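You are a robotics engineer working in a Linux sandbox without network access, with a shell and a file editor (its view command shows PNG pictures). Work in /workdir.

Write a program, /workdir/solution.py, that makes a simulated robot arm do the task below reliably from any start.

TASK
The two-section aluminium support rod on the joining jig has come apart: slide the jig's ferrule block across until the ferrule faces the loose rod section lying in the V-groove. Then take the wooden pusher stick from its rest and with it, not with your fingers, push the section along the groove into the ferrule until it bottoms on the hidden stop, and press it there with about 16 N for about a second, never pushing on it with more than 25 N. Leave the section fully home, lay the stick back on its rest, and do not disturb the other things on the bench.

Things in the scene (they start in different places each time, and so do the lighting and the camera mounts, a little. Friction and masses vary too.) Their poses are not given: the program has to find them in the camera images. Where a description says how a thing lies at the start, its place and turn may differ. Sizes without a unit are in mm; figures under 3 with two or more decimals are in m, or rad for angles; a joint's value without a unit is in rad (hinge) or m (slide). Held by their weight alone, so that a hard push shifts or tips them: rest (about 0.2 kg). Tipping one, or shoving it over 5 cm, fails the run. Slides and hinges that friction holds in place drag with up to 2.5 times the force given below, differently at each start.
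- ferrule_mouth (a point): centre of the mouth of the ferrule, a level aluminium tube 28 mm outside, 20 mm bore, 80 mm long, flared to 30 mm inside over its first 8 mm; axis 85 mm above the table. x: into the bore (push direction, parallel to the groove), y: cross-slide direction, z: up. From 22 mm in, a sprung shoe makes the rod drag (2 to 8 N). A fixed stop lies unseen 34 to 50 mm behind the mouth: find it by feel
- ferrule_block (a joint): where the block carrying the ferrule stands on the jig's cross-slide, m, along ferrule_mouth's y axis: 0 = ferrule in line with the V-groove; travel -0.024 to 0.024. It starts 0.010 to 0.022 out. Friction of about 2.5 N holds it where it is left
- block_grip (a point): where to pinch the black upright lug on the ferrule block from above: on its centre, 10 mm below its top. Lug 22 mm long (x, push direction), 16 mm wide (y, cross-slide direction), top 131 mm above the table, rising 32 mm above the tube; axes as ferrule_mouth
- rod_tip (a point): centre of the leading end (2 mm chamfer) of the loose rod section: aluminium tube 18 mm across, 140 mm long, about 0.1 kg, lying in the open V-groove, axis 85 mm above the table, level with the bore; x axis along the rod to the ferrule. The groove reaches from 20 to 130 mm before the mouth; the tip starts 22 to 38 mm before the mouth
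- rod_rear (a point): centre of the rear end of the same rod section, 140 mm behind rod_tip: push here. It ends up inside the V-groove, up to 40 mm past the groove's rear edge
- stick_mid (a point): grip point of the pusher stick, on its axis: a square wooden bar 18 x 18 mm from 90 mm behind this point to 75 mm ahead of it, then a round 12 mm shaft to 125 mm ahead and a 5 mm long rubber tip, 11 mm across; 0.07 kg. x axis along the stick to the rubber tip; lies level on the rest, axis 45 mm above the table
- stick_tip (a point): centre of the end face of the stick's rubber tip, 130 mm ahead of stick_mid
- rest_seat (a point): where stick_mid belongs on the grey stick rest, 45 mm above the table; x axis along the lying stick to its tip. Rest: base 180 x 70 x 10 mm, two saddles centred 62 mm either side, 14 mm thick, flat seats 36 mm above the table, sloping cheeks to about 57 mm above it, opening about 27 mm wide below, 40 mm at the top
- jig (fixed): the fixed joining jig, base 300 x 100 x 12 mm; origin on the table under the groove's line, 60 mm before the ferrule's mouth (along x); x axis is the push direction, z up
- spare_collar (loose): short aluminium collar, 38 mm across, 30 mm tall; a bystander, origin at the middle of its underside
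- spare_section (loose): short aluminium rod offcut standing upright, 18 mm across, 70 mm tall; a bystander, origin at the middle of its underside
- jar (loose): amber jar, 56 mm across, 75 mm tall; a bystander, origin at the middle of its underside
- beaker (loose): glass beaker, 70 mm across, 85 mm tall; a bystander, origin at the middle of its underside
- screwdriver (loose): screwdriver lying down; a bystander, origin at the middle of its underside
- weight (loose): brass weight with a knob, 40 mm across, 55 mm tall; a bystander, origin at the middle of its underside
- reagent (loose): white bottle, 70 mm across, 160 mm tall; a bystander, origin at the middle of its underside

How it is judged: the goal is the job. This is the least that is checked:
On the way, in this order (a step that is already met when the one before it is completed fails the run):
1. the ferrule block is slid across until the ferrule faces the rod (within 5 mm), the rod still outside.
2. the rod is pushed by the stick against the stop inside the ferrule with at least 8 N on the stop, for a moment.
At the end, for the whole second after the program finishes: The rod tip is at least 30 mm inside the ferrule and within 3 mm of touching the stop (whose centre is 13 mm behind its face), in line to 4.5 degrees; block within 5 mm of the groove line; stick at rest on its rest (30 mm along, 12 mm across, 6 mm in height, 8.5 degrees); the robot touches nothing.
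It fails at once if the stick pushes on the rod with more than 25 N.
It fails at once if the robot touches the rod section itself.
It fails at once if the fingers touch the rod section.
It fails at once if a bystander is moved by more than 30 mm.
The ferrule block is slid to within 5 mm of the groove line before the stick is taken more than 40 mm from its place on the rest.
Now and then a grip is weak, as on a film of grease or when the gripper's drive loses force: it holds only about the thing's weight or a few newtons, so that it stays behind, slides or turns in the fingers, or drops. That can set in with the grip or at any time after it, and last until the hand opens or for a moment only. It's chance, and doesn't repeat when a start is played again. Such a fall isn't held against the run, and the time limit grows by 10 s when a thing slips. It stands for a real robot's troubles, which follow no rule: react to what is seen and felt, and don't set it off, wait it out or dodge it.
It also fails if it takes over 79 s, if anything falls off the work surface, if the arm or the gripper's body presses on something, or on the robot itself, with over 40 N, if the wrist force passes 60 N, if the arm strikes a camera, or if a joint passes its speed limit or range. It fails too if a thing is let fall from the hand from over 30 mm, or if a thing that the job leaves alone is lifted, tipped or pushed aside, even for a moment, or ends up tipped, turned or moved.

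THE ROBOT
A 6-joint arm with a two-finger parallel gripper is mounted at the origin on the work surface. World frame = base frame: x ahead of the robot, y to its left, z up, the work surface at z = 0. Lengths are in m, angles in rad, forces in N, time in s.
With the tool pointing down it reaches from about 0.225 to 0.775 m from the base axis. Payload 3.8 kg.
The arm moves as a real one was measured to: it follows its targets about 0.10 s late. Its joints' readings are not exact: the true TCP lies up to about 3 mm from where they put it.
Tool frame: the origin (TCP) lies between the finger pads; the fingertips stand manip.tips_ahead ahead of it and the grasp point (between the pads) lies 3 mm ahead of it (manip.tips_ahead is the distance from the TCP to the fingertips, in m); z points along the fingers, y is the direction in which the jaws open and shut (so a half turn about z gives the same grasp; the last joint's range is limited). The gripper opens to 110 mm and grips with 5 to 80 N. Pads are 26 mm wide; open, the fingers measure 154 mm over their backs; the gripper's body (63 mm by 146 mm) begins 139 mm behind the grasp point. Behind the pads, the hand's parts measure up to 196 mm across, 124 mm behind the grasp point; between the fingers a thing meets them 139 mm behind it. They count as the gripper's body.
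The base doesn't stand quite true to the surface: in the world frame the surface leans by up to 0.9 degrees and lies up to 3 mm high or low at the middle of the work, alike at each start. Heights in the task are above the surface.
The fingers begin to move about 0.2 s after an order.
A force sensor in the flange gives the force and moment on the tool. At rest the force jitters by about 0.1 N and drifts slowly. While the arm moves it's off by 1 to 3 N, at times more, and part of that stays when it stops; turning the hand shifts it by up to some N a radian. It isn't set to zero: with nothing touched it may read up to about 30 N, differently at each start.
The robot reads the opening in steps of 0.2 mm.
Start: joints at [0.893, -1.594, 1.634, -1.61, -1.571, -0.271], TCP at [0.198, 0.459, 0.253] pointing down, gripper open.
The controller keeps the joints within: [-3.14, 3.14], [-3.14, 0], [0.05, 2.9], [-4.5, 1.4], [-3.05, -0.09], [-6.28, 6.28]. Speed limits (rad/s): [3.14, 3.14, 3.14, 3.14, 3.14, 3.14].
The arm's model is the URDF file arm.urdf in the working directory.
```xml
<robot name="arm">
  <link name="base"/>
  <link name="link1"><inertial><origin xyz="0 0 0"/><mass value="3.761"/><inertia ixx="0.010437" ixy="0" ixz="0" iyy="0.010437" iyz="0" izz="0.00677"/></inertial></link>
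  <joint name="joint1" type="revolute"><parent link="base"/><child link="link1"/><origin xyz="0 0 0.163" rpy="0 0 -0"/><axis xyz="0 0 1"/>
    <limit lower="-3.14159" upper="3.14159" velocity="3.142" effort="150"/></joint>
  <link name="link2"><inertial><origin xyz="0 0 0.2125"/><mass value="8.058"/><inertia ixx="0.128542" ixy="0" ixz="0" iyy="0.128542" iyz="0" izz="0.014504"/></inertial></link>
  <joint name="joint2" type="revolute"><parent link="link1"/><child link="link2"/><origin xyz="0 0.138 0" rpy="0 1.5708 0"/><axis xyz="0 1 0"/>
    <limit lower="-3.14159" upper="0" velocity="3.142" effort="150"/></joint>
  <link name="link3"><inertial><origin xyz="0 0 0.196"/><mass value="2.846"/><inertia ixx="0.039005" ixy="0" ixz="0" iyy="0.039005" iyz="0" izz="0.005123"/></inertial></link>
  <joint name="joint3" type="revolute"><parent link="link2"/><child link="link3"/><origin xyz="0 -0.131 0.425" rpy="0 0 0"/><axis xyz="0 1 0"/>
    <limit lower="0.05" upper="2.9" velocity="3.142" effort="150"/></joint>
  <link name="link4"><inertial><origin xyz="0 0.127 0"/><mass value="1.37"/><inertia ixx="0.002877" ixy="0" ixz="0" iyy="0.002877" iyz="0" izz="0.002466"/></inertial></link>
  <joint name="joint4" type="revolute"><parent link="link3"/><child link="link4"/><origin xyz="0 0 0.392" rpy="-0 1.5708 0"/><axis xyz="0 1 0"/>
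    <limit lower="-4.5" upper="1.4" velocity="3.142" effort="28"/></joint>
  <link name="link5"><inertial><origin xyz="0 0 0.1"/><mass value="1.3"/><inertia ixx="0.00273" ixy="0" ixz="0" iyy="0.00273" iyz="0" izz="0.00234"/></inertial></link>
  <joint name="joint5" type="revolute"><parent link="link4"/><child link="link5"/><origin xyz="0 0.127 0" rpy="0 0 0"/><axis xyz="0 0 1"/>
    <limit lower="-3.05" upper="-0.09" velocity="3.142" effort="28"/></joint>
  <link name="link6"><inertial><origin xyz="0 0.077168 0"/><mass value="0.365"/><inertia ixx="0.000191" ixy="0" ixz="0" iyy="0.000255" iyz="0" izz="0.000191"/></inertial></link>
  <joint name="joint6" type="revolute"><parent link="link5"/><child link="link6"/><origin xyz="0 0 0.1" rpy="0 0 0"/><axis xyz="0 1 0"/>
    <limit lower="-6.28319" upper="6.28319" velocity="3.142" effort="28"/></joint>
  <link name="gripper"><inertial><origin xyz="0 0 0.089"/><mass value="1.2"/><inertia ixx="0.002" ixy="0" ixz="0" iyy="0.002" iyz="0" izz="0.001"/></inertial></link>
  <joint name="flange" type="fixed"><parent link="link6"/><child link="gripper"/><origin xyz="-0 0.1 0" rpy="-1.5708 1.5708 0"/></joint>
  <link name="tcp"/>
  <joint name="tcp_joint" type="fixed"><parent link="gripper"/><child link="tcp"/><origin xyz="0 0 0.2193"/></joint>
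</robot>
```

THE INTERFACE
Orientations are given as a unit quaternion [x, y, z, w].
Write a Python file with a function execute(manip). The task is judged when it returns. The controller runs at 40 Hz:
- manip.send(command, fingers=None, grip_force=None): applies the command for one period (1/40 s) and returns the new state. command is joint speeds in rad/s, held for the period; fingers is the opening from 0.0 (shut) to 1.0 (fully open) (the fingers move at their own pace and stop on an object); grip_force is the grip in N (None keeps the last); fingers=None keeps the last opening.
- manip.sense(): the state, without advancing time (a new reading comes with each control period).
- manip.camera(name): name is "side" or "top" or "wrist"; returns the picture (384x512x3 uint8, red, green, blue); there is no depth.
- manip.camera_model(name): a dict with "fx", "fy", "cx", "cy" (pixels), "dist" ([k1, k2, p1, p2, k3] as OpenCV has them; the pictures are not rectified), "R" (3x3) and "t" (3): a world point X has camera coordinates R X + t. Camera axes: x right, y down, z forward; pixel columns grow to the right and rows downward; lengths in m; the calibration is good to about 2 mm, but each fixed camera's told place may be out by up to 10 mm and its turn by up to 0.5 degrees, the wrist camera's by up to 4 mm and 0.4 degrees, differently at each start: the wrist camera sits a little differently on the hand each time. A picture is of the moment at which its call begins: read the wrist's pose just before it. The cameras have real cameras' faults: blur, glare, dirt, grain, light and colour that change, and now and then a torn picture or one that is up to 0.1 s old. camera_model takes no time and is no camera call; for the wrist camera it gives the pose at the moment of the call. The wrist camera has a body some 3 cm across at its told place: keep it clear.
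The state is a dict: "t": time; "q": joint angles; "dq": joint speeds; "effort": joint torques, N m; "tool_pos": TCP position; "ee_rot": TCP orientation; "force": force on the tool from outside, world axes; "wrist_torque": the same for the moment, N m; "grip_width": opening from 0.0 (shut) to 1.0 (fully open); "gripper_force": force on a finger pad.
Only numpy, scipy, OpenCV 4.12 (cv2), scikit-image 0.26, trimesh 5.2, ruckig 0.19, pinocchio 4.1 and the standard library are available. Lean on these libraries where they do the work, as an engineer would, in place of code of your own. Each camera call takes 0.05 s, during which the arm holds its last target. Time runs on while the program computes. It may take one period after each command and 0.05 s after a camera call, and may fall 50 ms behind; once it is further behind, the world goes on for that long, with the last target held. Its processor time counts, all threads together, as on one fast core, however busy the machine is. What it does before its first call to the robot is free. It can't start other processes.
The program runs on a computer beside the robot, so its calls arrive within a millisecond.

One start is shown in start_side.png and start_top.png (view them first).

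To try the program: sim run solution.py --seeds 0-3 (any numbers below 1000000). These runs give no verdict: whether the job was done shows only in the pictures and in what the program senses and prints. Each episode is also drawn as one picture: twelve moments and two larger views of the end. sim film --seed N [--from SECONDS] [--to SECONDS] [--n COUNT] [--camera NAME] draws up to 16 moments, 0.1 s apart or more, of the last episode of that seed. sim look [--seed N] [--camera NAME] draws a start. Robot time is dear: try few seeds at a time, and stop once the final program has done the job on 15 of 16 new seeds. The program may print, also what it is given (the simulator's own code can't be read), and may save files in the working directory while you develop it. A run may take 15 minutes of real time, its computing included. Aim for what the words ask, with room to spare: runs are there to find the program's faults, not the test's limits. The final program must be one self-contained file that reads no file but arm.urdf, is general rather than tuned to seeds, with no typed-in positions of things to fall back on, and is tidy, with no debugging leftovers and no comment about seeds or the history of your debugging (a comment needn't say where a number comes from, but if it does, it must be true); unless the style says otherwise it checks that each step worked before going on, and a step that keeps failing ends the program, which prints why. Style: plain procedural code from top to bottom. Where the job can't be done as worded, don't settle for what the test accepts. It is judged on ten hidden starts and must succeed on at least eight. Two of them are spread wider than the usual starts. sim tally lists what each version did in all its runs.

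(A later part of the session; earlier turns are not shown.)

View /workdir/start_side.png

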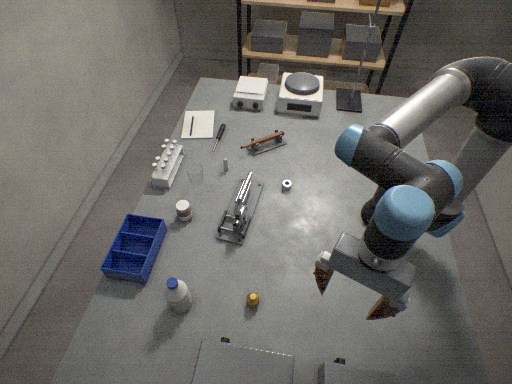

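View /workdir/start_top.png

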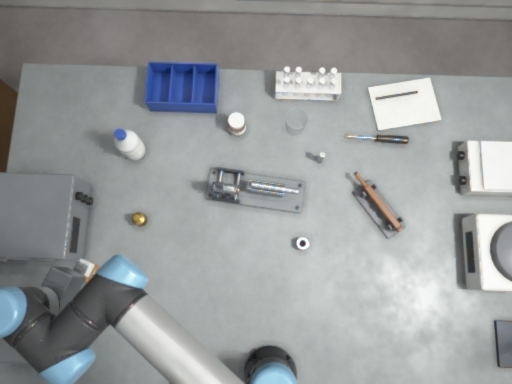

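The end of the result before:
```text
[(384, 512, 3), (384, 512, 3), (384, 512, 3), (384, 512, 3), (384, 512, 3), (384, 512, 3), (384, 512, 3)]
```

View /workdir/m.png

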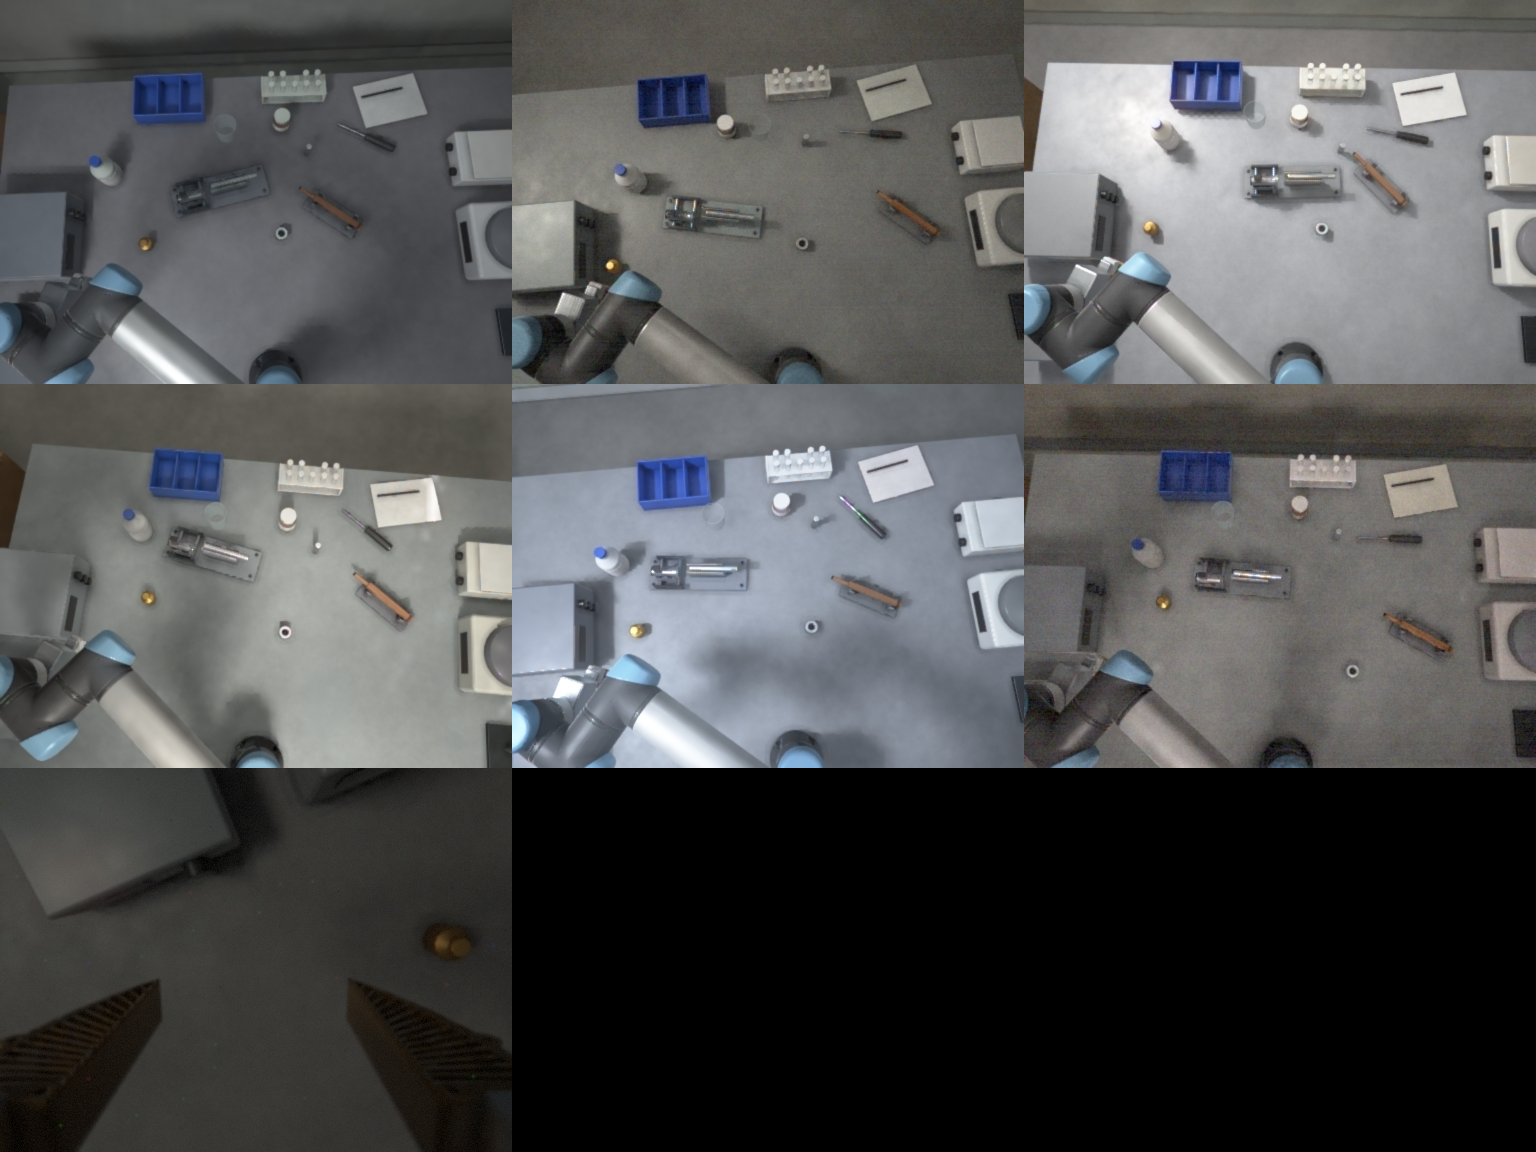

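```bash
cd /workdir; mkdir -p dev data; cat > dev/p0.py <<'E'
import numpy as np, cv2, pickle, os
def execute(manip):
    np.set_printoptions(precision=4,suppress=True)
    s=manip.sense(); print(s); print(manip.tips_ahead, [a for a in dir(manip) if not a.startswith('_')])
    d={}
    for c in ('top','side','wrist'):
        m=manip.camera_model(c); print(c,m); d[c]=(m,[manip.camera(c) for _ in range(3)])
    d['s']=s
    pickle.dump(d,open('data/p0.pkl','wb'))
E
sim run dev/p0.py --seeds 1
```

```text
seed 1: ran (1.75 s)
  peaks (forces smoothed over 0.04 s; joint_speed as a share of its limit): {'wrist_N': 0.04, 'joint_speed': 0.0}
  printed:
    {'t': 0.0, 'q': array([ 0.8927, -1.5943,  1.6338, -1.6103, -1.5708, -0.2713]), 'dq': array([-0.0004,  0.0003, -0.0014,  0.0008,  0.0024,  0.0015]), 'effort': array([  0.1481, -23.2586, -24.5836,  -2.837 ,   0.0426,   0.0084]), 'tool_pos': array([0.1978, 0.4592, 0.2531]), 'ee_rot': array([-0.5497,  0.8354, -0.    ,  0.    ]), 'force': array([ 0.9475, -6.6695, -2.9438]), 'wrist_torque': array([ 0.0178, -0.0264,  0.0878]), 'gripper_force': 0.0, 'grip_width': 0.9993846153846154}
    0.022 ['PlanningError', 'camera', 'camera_model', 'send', 'sense', 'tips_ahead']
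    top {'fx': 428.408, 'fy': 428.408, 'cx': 255.5, 'cy': 191.5, 'dist': array([0., 0., 0., 0., 0.]), 'R': array([[-0.0377, -0.9993, -0.0044],
           [-0.9728,  0.0377, -0.2287],
           [ 0.2287, -0.0044, -0.9735]]), 't': array([0.069 , 0.5226, 1.2222])}
    side {'fx': 314.92800000000005, 'fy': 314.112, 'cx': 248.756, 'cy': 193.3, 'dist': array([-0.0514,  0.0538, -0.0002,  0.0007, -0.0175]), 'R': array([[-0.9856, -0.1683, -0.0151],
           [-0.1173,  0.7459, -0.6556],
           [ 0.1216, -0.6444, -0.7549]]), 't': array([0.5208, 0.0901, 1.1849])}
    wrist {'fx': 391.296, 'fy': 391.296, 'cx': 261.15333333333336, 'cy': 188.89733333333334, 'dist': array([0., 0., 0., 0., 0.]), 'R': array([[ 0.9181, -0.3963,  0.    ],
           [-0.3859, -0.8939,  0.228 ],
           [-0.0903, -0.2093, -0.9737]]), 't': array([-0.0006,  0.4573,  0.5712])}
1 run
```

```bash
cd /workdir; cat > dev/mot.py <<'E'
import numpy as np, cv2, pickle, os, time
import pinocchio as pin
from scipy.spatial.transform import Rotation as Rot
DT=1/40
MODEL=pin.buildModelFromUrdf('arm.urdf'); DATA=MODEL.createData(); TCP=MODEL.getFrameId('tcp')
def fk(q):
    pin.framesForwardKinematics(MODEL,DATA,q); M=DATA.oMf[TCP]; return M.translation.copy(),M.rotation.copy()
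def ik(p,R,q):
    q=q.copy()
    for _ in range(20):
        p0,R0=fk(q); e=np.r_[p-p0,pin.log3(R@R0.T)]
        if np.abs(e).max()<1e-6: break
        J=pin.computeFrameJacobian(MODEL,DATA,q,TCP,pin.LOCAL_WORLD_ALIGNED)
        q+=np.linalg.solve(J.T@J+1e-8*np.eye(6),J.T@e)
    return q
def down(yaw):
    c,s=np.cos(yaw),np.sin(yaw)
    return np.array([[-c,-s,0],[-s,c,0],[0,0,-1.]])
class A: pass
def step(m,q,**k):
    s=m.send((q-A.q)/DT,**k); A.q=q; A.log.append((s,q)); return s
def move(m,p,R,T):
    p0,R0=fk(A.q); w=pin.log3(R@R0.T); n=int(T/DT)
    for i in range(1,n+1):
        u=i/n; u=u**3*(10-15*u+6*u*u)
        step(m,ik(p0+u*(p-p0),pin.exp3(u*w)@R0,A.q))
def hold(m,T,**k):
    for _ in range(int(T/DT)): s=step(m,A.q,**k)
    return s
def plane(cam,uv,z):
    C=-cam['R'].T@cam['t']; d=cam['R'].T@np.array([(uv[0]-cam['cx'])/cam['fx'],(uv[1]-cam['cy'])/cam['fy'],1])
    return C+d*(z-C[2])/d[2]
E
cat dev/mot.py > dev/p1.py; cat >> dev/p1.py <<'E'
def execute(m):
    np.set_printoptions(precision=4,suppress=True)
    A.q=m.sense()['q'].copy(); A.log=[]
    top=m.camera_model('top')
    a=plane(top,(268,180),0.012); b=plane(top,(172,200),0.012); J=(a+b)/2; jy=np.arctan2(*(b-a)[[1,0]])
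    a=plane(top,(361,226),0.045); b=plane(top,(299,187),0.045); S=(a+b)/2; sy=np.arctan2(*(b-a)[[1,0]])
    print(J,jy,S,sy)
    out=[]
    def shot(p,R,T=1.5):
        move(m,p,R,T); s=hold(m,0.4); print(s['tool_pos']-p, s['q']-A.q, s['force'])
        out.append((m.camera_model('wrist'),[m.camera('wrist') for _ in range(3)],s))
    ex=lambda y:np.array([np.cos(y),np.sin(y),0]); Z=np.array([0,0,1.])
    shot(J+0.25*Z,down(jy),2)
    shot(J+0.17*Z+0.04*ex(jy),down(jy))
    shot(J+0.17*Z-0.06*ex(jy),down(jy))
    shot(J+0.17*Z,down(jy-np.pi/2))
    R=Rot.from_rotvec(0.5*ex(jy)).as_matrix()@down(jy-np.pi/2)
    shot(J+0.17*Z+0.06*ex(jy-np.pi/2),R)
    shot(J+0.17*Z+0.06*ex(jy),Rot.from_rotvec(-0.5*ex(jy+np.pi/2)).as_matrix()@down(jy))
    shot(S+0.12*Z,down(sy),2)
    shot(S+0.06*Z,down(sy))
    shot(S+0.10*Z,down(sy-np.pi/2))
    hold(m,1.5,fingers=0.17);shot(S+0.10*Z,down(sy-np.pi/2),.1)
    pickle.dump((out,A.log),open('data/p1.pkl','wb'))
E
sim run dev/p1.py --seeds 1
python3 -c "
import pickle,cv2,numpy as np
o,l=pickle.load(open('data/p1.pkl','rb'))
ims=[np.mean(x[1],0)[...,::-1] for x in o]
ims=[np.clip(i*110/i.mean(),0,255).astype('u1') for i in ims]
ims+= [ims[0]*0]*2
cv2.imwrite('m.png',np.vstack([np.hstack(ims[i*3:i*3+3]) for i in range(4)]))"
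```

View /workdir/m.png

```text
seed 1: ran (22.9 s)
  peaks (forces smoothed over 0.04 s; joint_speed as a share of its limit): {'wrist_N': 1.04, 'joint_speed': 0.71}
  printed:
    [0.5455 0.1584 0.012 ] 1.7438748202894738 [ 0.4743 -0.1721  0.045 ] 0.9504260496892871
    [ 0. -0.  0.] [-0. -0.  0.  0. -0.  0.] [ 2.1456 -3.8802 -3.0004]
    [ 0. -0.  0.] [-0. -0.  0.  0. -0. -0.] [ 2.5278 -4.211  -2.8042]
    [ 0. -0.  0.] [-0.  0. -0.  0. -0. -0.] [ 2.3738 -3.6227 -2.9268]
    [-0. -0.  0.] [-0. -0.  0.  0. -0. -0.] [-3.5313 -7.4715 -2.6972]
    [-0. -0. -0.] [ 0.  0.  0.  0. -0. -0.] [-1.5867 -6.9918 -2.1515]
    [ 0. -0.  0.] [-0. -0. -0.  0. -0.  0.] [ 3.2355 -5.8825 -4.0201]
    [ 0. -0.  0.] [-0. -0.  0. -0. -0. -0.] [ 0.1668 -6.4057 -2.9025]
    [ 0. -0.  0.] [-0. -0. -0. -0.  0. -0.] [ 0.1413 -6.9957 -2.4838]
    [-0. -0.  0.] [-0. -0.  0.  0. -0. -0.] [-6.4593 -5.0824 -3.2923]
    [-0. -0.  0.] [-0. -0.  0.  0. -0. -0.] [-6.411  -5.0834 -3.2976]
seed 1 drawn, picture: /workdir/pics/film_2_1.png
1 run
```

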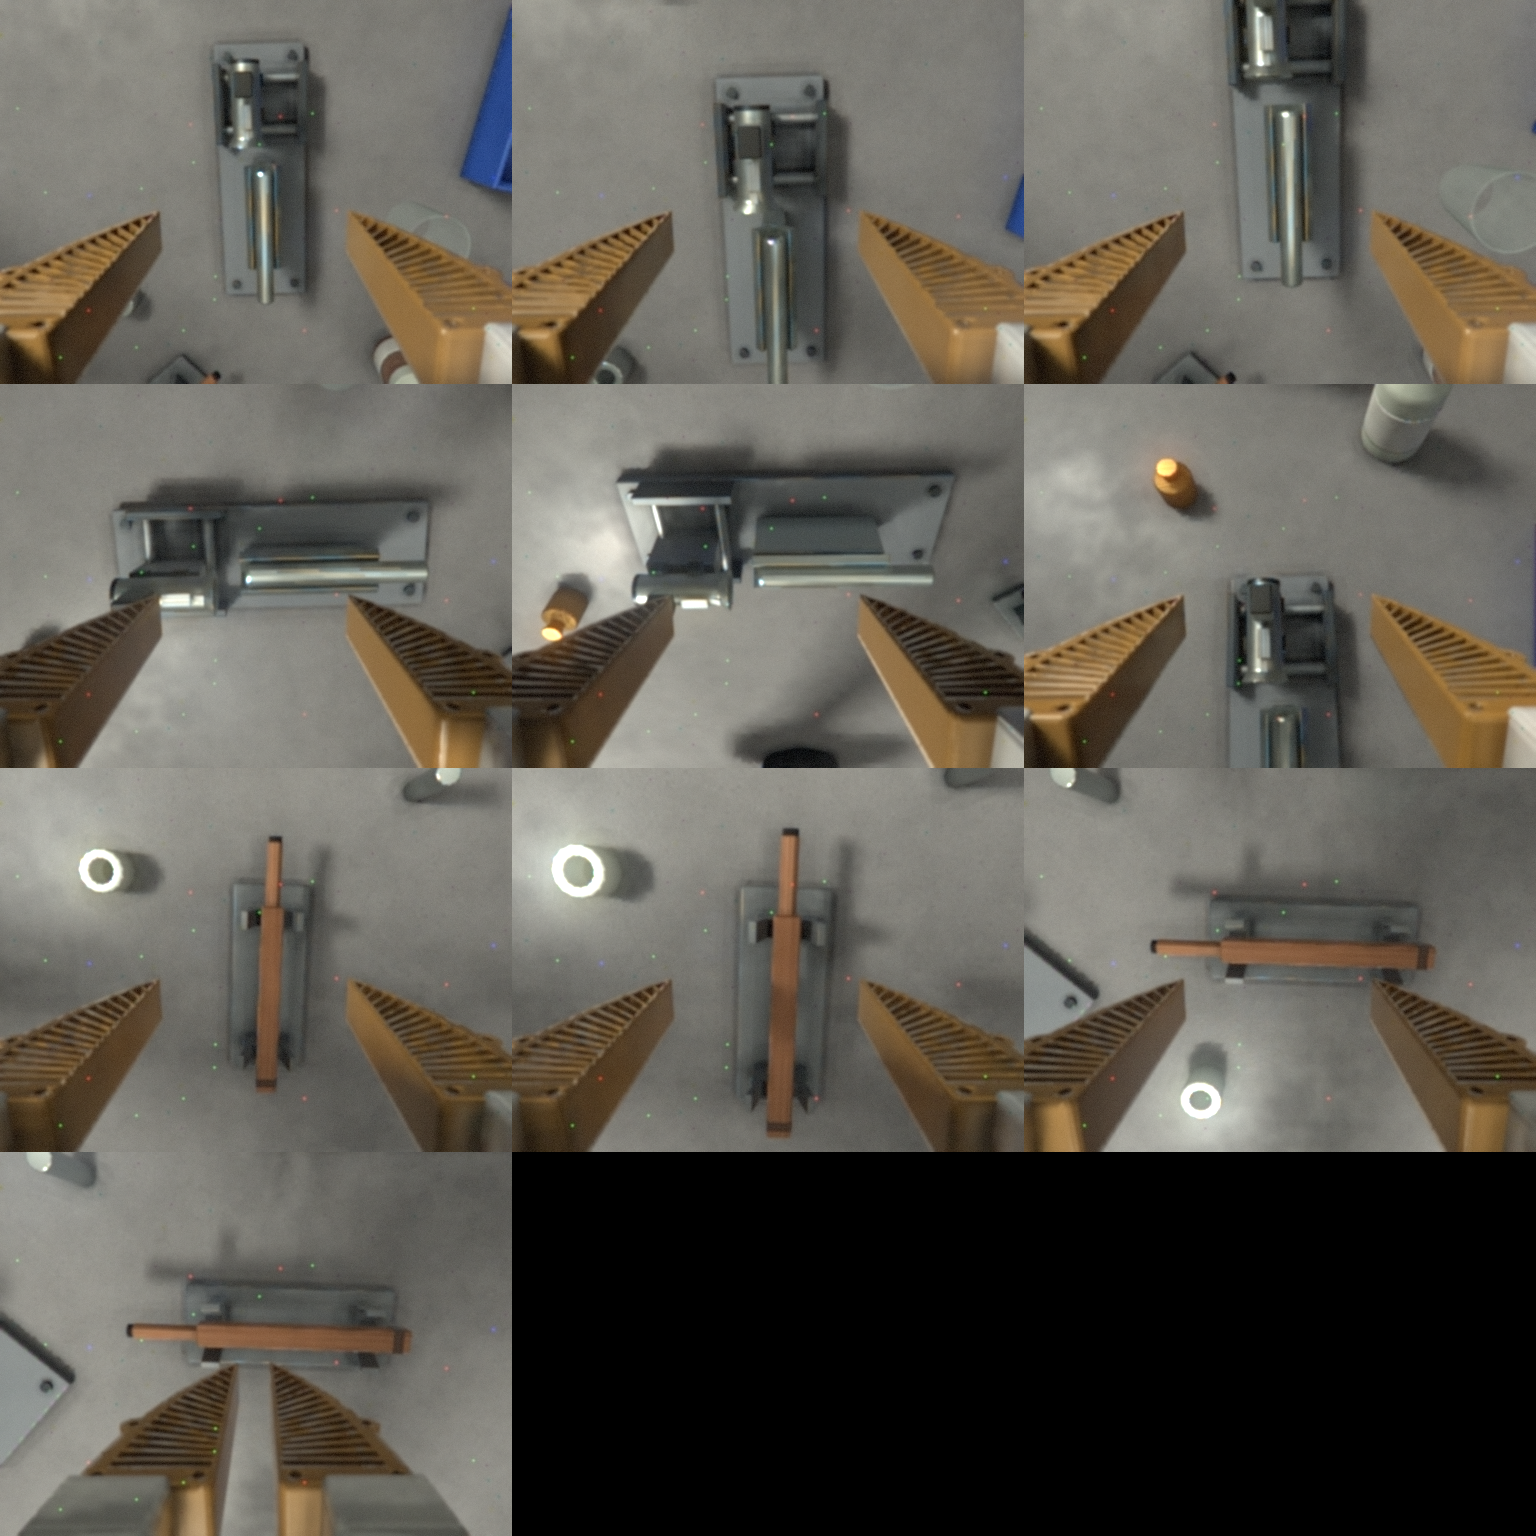

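```bash
cd /workdir; python3 -c "
import pickle,cv2,numpy as np
o,l=pickle.load(open('data/p1.pkl','rb'))
ims=[np.mean(x[1],0)[...,::-1] for x in o]
ims=[np.clip(i*130/i.mean(),0,255).astype('u1') for i in ims]
f=lambda i,x,y,w,h:cv2.resize(ims[i][y:y+h,x:x+w],None,fx=4,fy=4,interpolation=cv2.INTER_CUBIC)
cv2.imwrite('m.png',np.hstack([f(1,190,60,150,320),f(2,190,0,150,320),f(7,200,50,130,320)]))
cv2.imwrite('m2.png',np.vstack([f(3,90,90,380,160),f(4,90,70,380,180)]))
"
```

View /workdir/m.png

View /workdir/m2.png

View /workdir/pics/film_2_1.png

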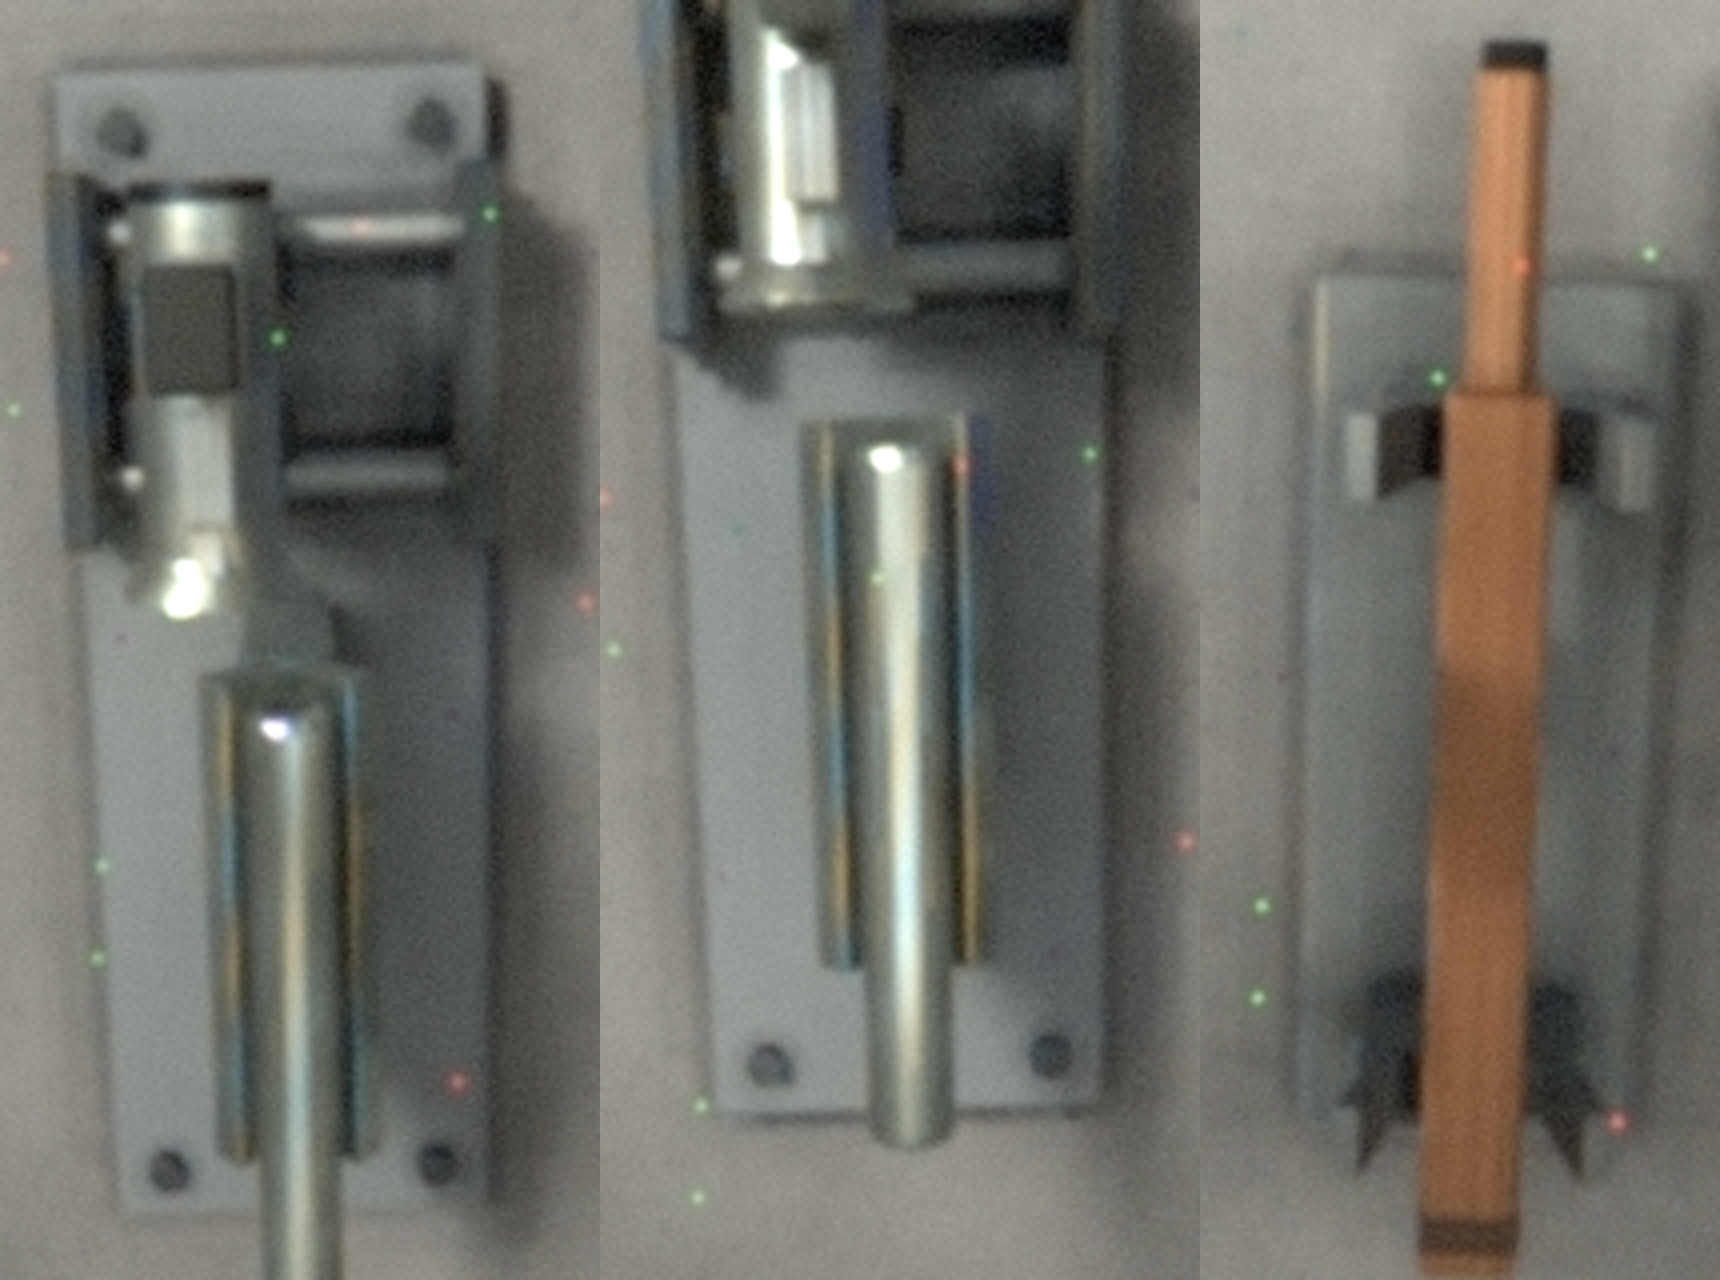

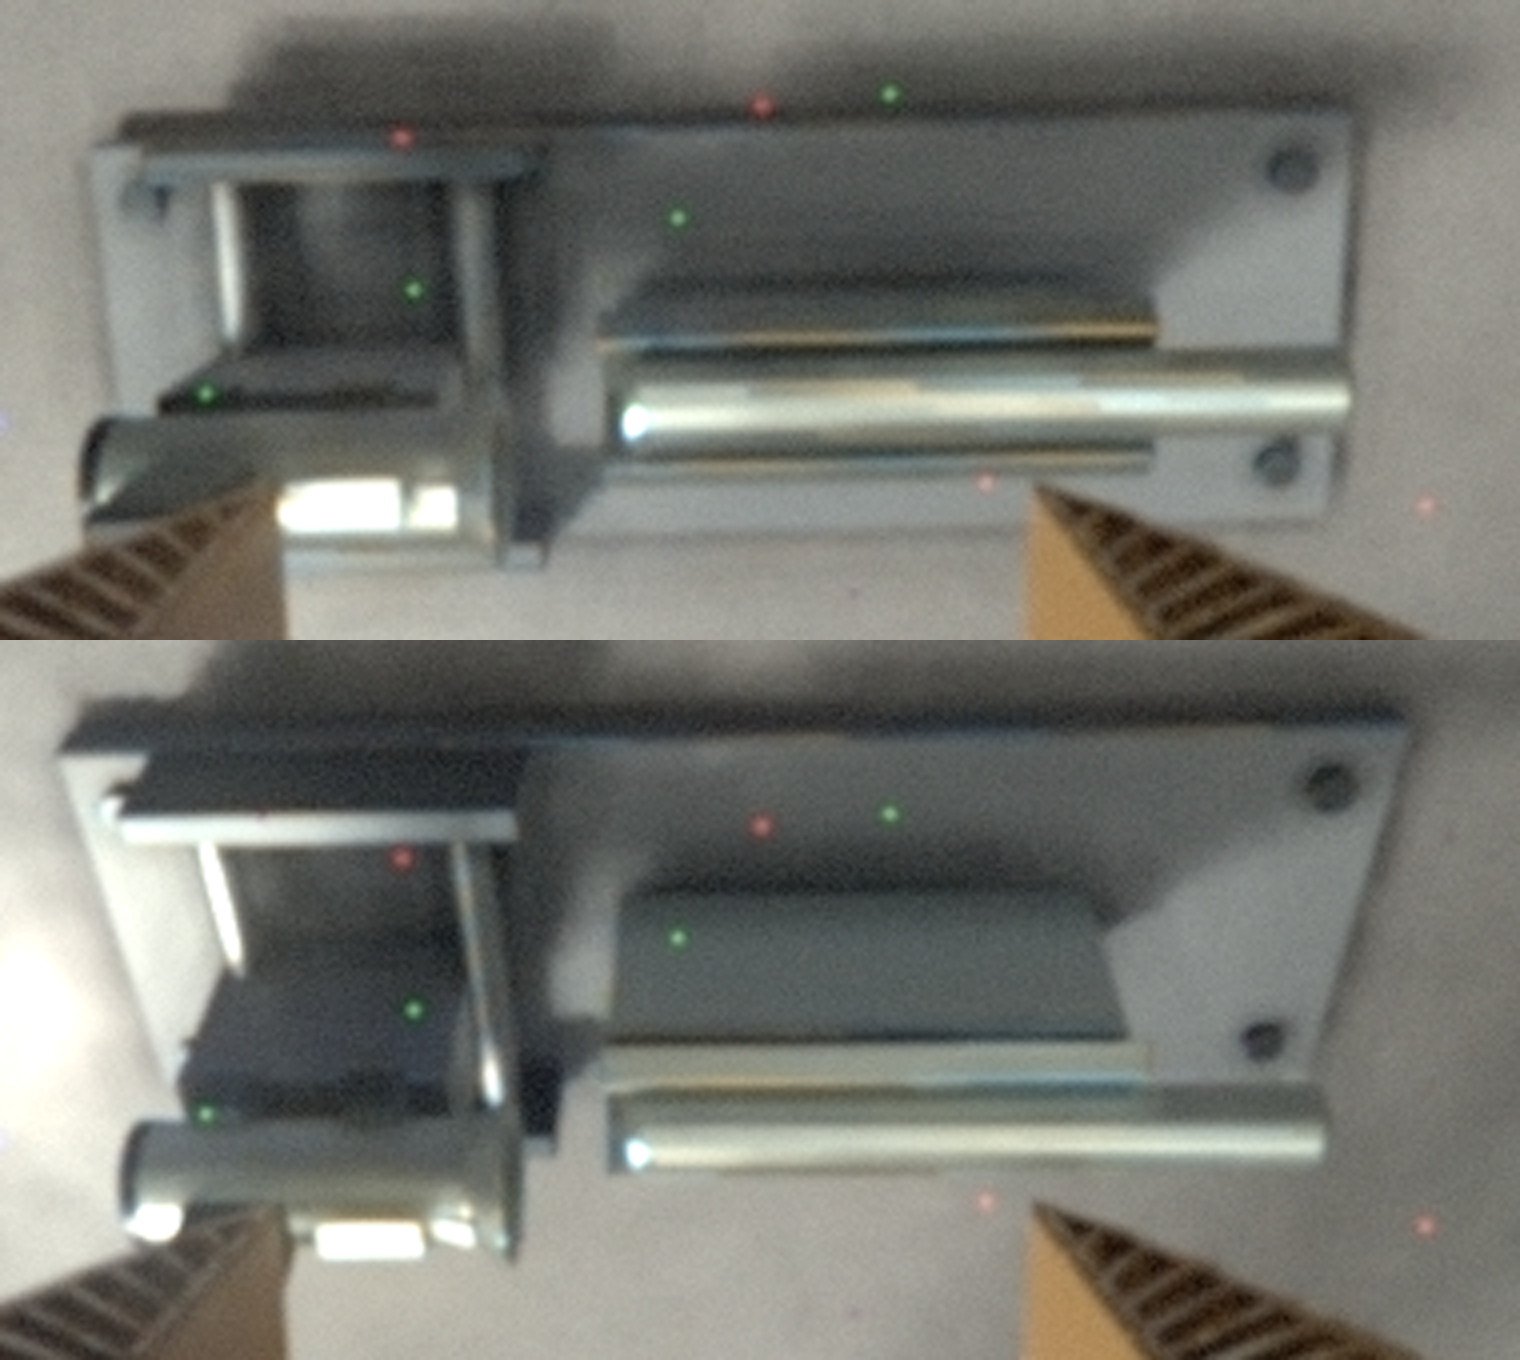

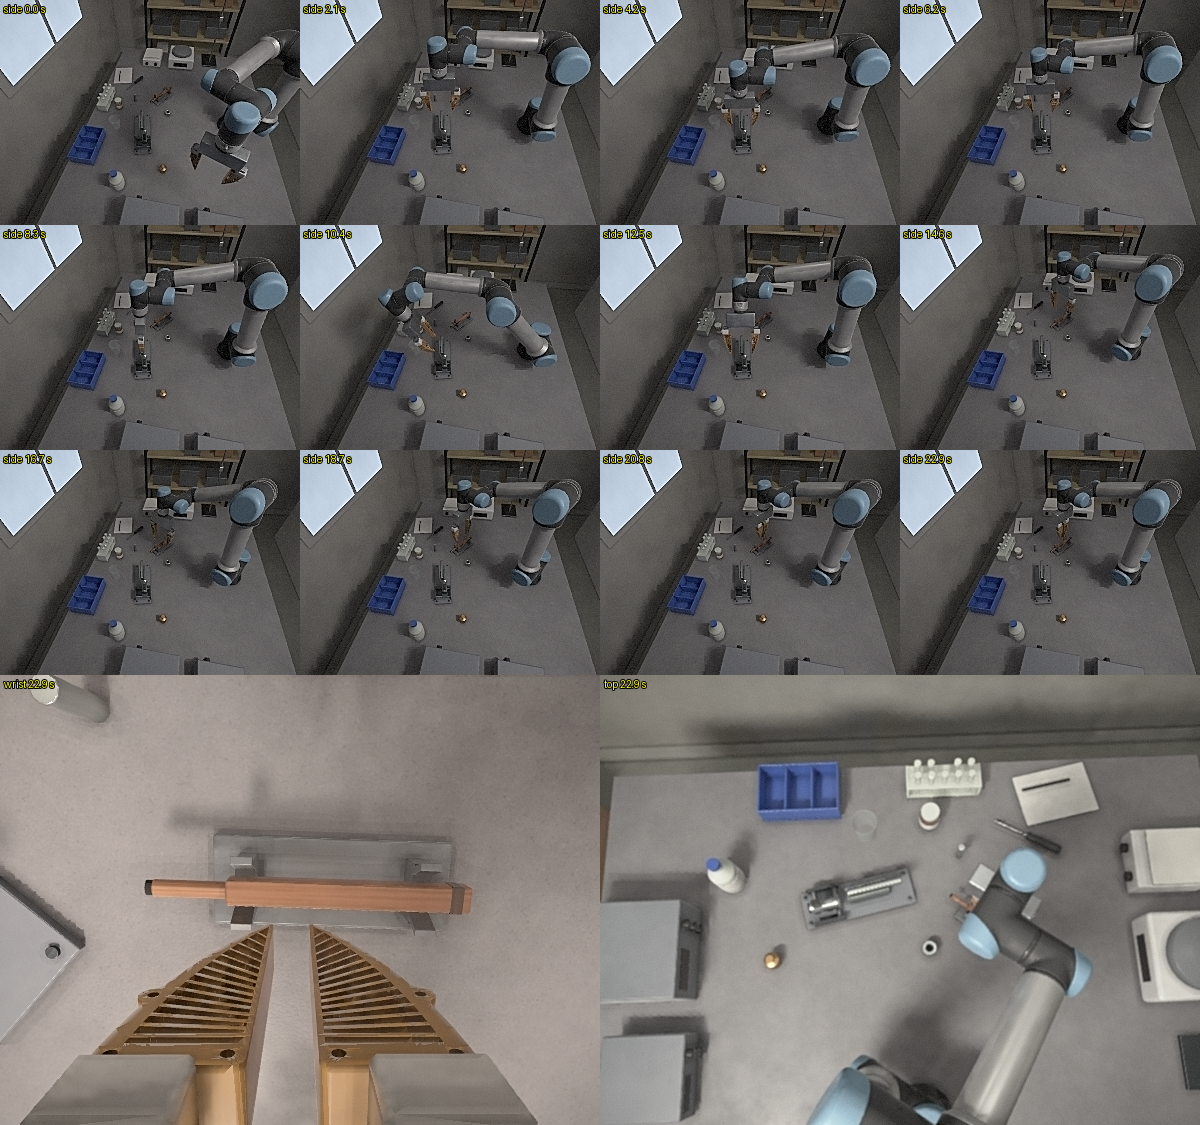

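```bash
cd /workdir; cat > dev/tri.py <<'E'
import pickle,cv2,numpy as np
from scipy.optimize import least_squares
from scipy.spatial.transform import Rotation as Rot
np.set_printoptions(precision=4,suppress=True)
o,l=pickle.load(open('data/p1.pkl','rb'))
G=[np.log(np.mean(x[1],0).mean(2).astype('f4')+5) for x in o]
def blob(i,u,v):
    g=cv2.GaussianBlur(G[i],(0,0),2.5)-cv2.GaussianBlur(G[i],(0,0),5)
    u,v=int(u),int(v); w=g[v-4:v+5,u-4:u+5]; a,b=np.unravel_index(w.argmin(),w.shape); v+=a-4;u+=b-4
    f=lambda a,b,c:0.5*(a-c)/(a-2*b+c)
    return u+f(*g[v,u-1:u+2]),v+f(*g[v-1:v+2,u])
z=lambda x0,y0,u,v:(x0+(u+.5)/4-.5,y0+(v+.5)/4-.5)
obs={'FL':[(0,227,56),(1,220,93),(5,212,205)],'FR':[(0,291,55),(1,298,91),(5,292,204)],
'RL':[(0,237,284),(1,232,352),(2,232,266),(3,409,205),(4,406,170)],'RR':[(0,294,283),(1,299,351),(2,302,263),(3,413,132),(4,422,107)]}
obs={k:[(i,*blob(i,u,v)) for i,u,v in v_] for k,v_ in obs.items()}
del obs['FL'][2]
obs['lug']=[(0,244,83),(1,*z(190,60,191,330)),(5,238,213)]
obs['rodrear']=[(0,265,301),(2,*z(190,0,310,1140)),(3,*z(90,90,1348,392)),(4,*z(90,70,1325,485))]
obs['cRR']=[(1,*z(190,60,490,1205)),(2,*z(190,0,502,1103)),(3,*z(90,90,1350,112)),(4,*z(90,70,1412,92))]
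obs['cRL']=[(1,*z(190,60,125,1210)),(2,*z(190,0,122,1110)),(3,*z(90,90,1328,518))]
obs['cFR']=[(1,*z(190,60,484,62)),(3,*z(90,90,92,150)),(4,*z(90,70,60,112))]
obs['gRR']=[(1,*z(190,60,356,1155)),(2,*z(190,0,371,962)),(3,*z(90,90,1157,325)),(4,*z(90,70,1145,436))]
obs['gRL']=[(1,*z(190,60,242,1158)),(2,*z(190,0,243,966)),(3,*z(90,90,1151,458))]
obs['gFR']=[(1,*z(190,60,348,675)),(2,*z(190,0,359,415)),(3,*z(90,90,600,345))]
obs['wallRR']=[(2,*z(190,0,505,332)),(3,*z(90,90,540,160)),(4,*z(90,70,517,185))]
obs['wallFR']=[(1,*z(190,60,478,163)),(3,*z(90,90,140,170)),(4,*z(90,70,122,190))]
K=list(obs)
def res(x):
    r=[x[:3]/.003*.5,x[3:6]/.005*.5]; D=Rot.from_rotvec(x[3:6]).as_matrix()
    for k,P in zip(K,x[6:].reshape(-1,3)):
        for i,u,v in obs[k]:
            c=o[i][0]; X=D@(c['R']@P+c['t'])+x[:3]
            r.append([c['fx']*X[0]/X[2]+c['cx']-u,c['fy']*X[1]/X[2]+c['cy']-v])
    return np.concatenate(r)
s=least_squares(res,np.r_[np.zeros(6),np.tile([.55,.15,.05],len(K))],loss='soft_l1',f_scale=.5)
print(s.x[:6],np.round(s.fun,1)); P=dict(zip(K,s.x[6:].reshape(-1,3)))
c=np.mean([P[k] for k in K[:4]],0); ex=P['FL']+P['FR']-P['RL']-P['RR']; ex/=np.linalg.norm(ex); ey=np.cross([0,0,1],ex); ey/=np.linalg.norm(ey)
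print(c,ex)
for k in K: print(k,np.round(1000*np.array([(P[k]-c)@ex,(P[k]-c)@ey,(P[k]-c)@np.cross(ex,ey)+c[2]]),1))
for i in (0,3):
  c,_,st=o[i]; Rt=Rot.from_quat(st['ee_rot']).as_matrix(); print(Rt.T@(-c['R'].T@c['t']-st['tool_pos']), c['R']@Rt)
F=np.array([s['force'] for s,q in l]); E=np.array([s['q']-q for s,q in l]); V=np.array([s['dq'] for s,q in l])
print('lag',-(E*V).sum()/(V*V).sum()); print(np.round(F[:110:4],2)); print([round(s['grip_width']*110,1) for s,q in l[-80:-30]])
E
python3 dev/tri.py
```

```bash
cd /workdir; for s in $(seq 7 36); do sim look --seed $s --camera top >/dev/null; done; ls pics | wc -l; python3 -c "
import cv2,numpy as np
ims=[cv2.imread(f'pics/look_{i}.png')[60:320,80:480] for i in range(8,38)]
cv2.imwrite('m.png',np.vstack([np.hstack(ims[i*5:i*5+5]) for i in range(6)]))"
```

View /workdir/m.png

```text
[-0.0023  0.0007  0.0002 -0.0038 -0.0027  0.0161] [-0.4  0.1  0.  -0.4 -0.3  1.6 -1.7 -0.1  0.7  0.1  0.  -0.1 -0.3  0.
  0.3  0.   0.4 -0.2  0.2 -0.  -0.1  0.7 -0.9  3.3  0.3 -0.1  0.3 -1.3
 -0.1 -0.7  0.6 -0.   1.7  0.7  0.2  0.2 -0.5  0.1  0.2 -0.   0.1 -0.
 -0.   0.4 -0.  -0.3  0.3 -0.1 -0.4 -0.  -0.7 -0.   0.6  0.   1.2 -0.
 -0.9 -0.1 -0.2  0.3 -0.2  0.2 -0.5 -0.9 -0.4  0.2  0.2 -0.4 -0.5  0.1
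  0.5  0.2 -0.1  0.1 -0.3  1.  -0.  -0.3 -0.7  0.2  0.2 -0.1 -0.1 -0.3
 -0.4  0.2  0.  -0.1 -0.1 -0.4 -0.1 -0.  -2.  -0.2  2.1  0.   0.9 -1.1
  1.1  0.3  0.   0.2]
[0.5545 0.1465 0.0009] [-0.2128  0.9756 -0.0533]
FL [135.1  35.5 -10.4]
FR [135.4 -35.5  12.2]
RL [-135.6   35.9    2. ]
RR [-134.9  -35.9   -0.2]
lug [ 95.8  14.3 132.3]
rodrear [-125.3    1.5   74.1]
cRR [-148.4  -48.7    1.9]
cRL [-148.3   49.7    1.2]
cFR [149.3 -47.6  11.6]
gRR [-87.1 -11.8  75. ]
gRL [-87.2  14.1  75. ]
gFR [ 21.9 -11.2  78. ]
wallRR [ 40.1 -44.5  36.2]
wallFR [126.2 -44.   38.8]
[-0.0755 -0.001  -0.1988] [[ 0.0007 -1.     -0.    ]
 [ 0.9737  0.0007 -0.228 ]
 [ 0.228   0.0001  0.9737]]
[-0.0755 -0.001  -0.1988] [[ 0.0007 -1.     -0.    ]
 [ 0.9737  0.0007 -0.228 ]
 [ 0.228   0.0001  0.9737]]
lag 0.09110576291445538
[[ 1.06 -6.67 -3.08]
 [ 0.61 -6.22 -2.9 ]
 [ 0.59 -6.26 -3.18]
 [ 0.38 -5.41 -2.58]
 [ 0.11 -5.25 -2.49]
 [ 0.08 -4.44 -2.53]
 [ 0.02 -4.53 -3.06]
 [ 0.31 -5.39 -4.72]
 [ 0.46 -5.31 -3.29]
 [ 0.26 -5.02 -3.93]
 [ 0.83 -5.29 -2.84]
 [ 1.42 -5.12 -3.28]
 [ 1.29 -4.9  -2.8 ]
 [ 2.9  -4.79 -2.43]
 [ 4.41 -4.15 -3.5 ]
 [ 3.16 -4.71 -2.64]
 [ 2.57 -4.24 -3.38]
 [ 2.54 -4.72 -2.97]
 [ 3.   -4.14 -2.3 ]
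 [ 3.27 -4.38 -2.56]
 [ 2.65 -3.97 -2.88]
 [ 2.5  -3.98 -2.99]
 [ 2.53 -3.78 -2.95]
 [ 2.34 -3.95 -3.14]
 [ 2.33 -3.85 -3.09]
 [ 2.44 -3.93 -3.12]
 [ 2.12 -3.99 -2.62]
 [ 2.59 -3.99 -2.41]]
[109.9, 109.9, 109.9, 109.9, 109.9, 109.9, 109.9, 109.9, 106.9, 100.8, 93.2, 84.1, 74.6, 64.7, 54.6, 44.3, 34.4, 27.9, 24.2, 22.0, 20.6, 19.8, 19.4, 19.0, 19.0, 18.8, 18.8, 18.8, 18.8, 18.8, 18.8, 18.8, 18.8, 18.8, 18.8, 18.8, 18.8, 18.8, 18.8, 18.8, 18.8, 18.8, 18.8, 18.8, 18.8, 18.8, 18.8, 18.8, 18.8, 18.8]
```

```text
38
```

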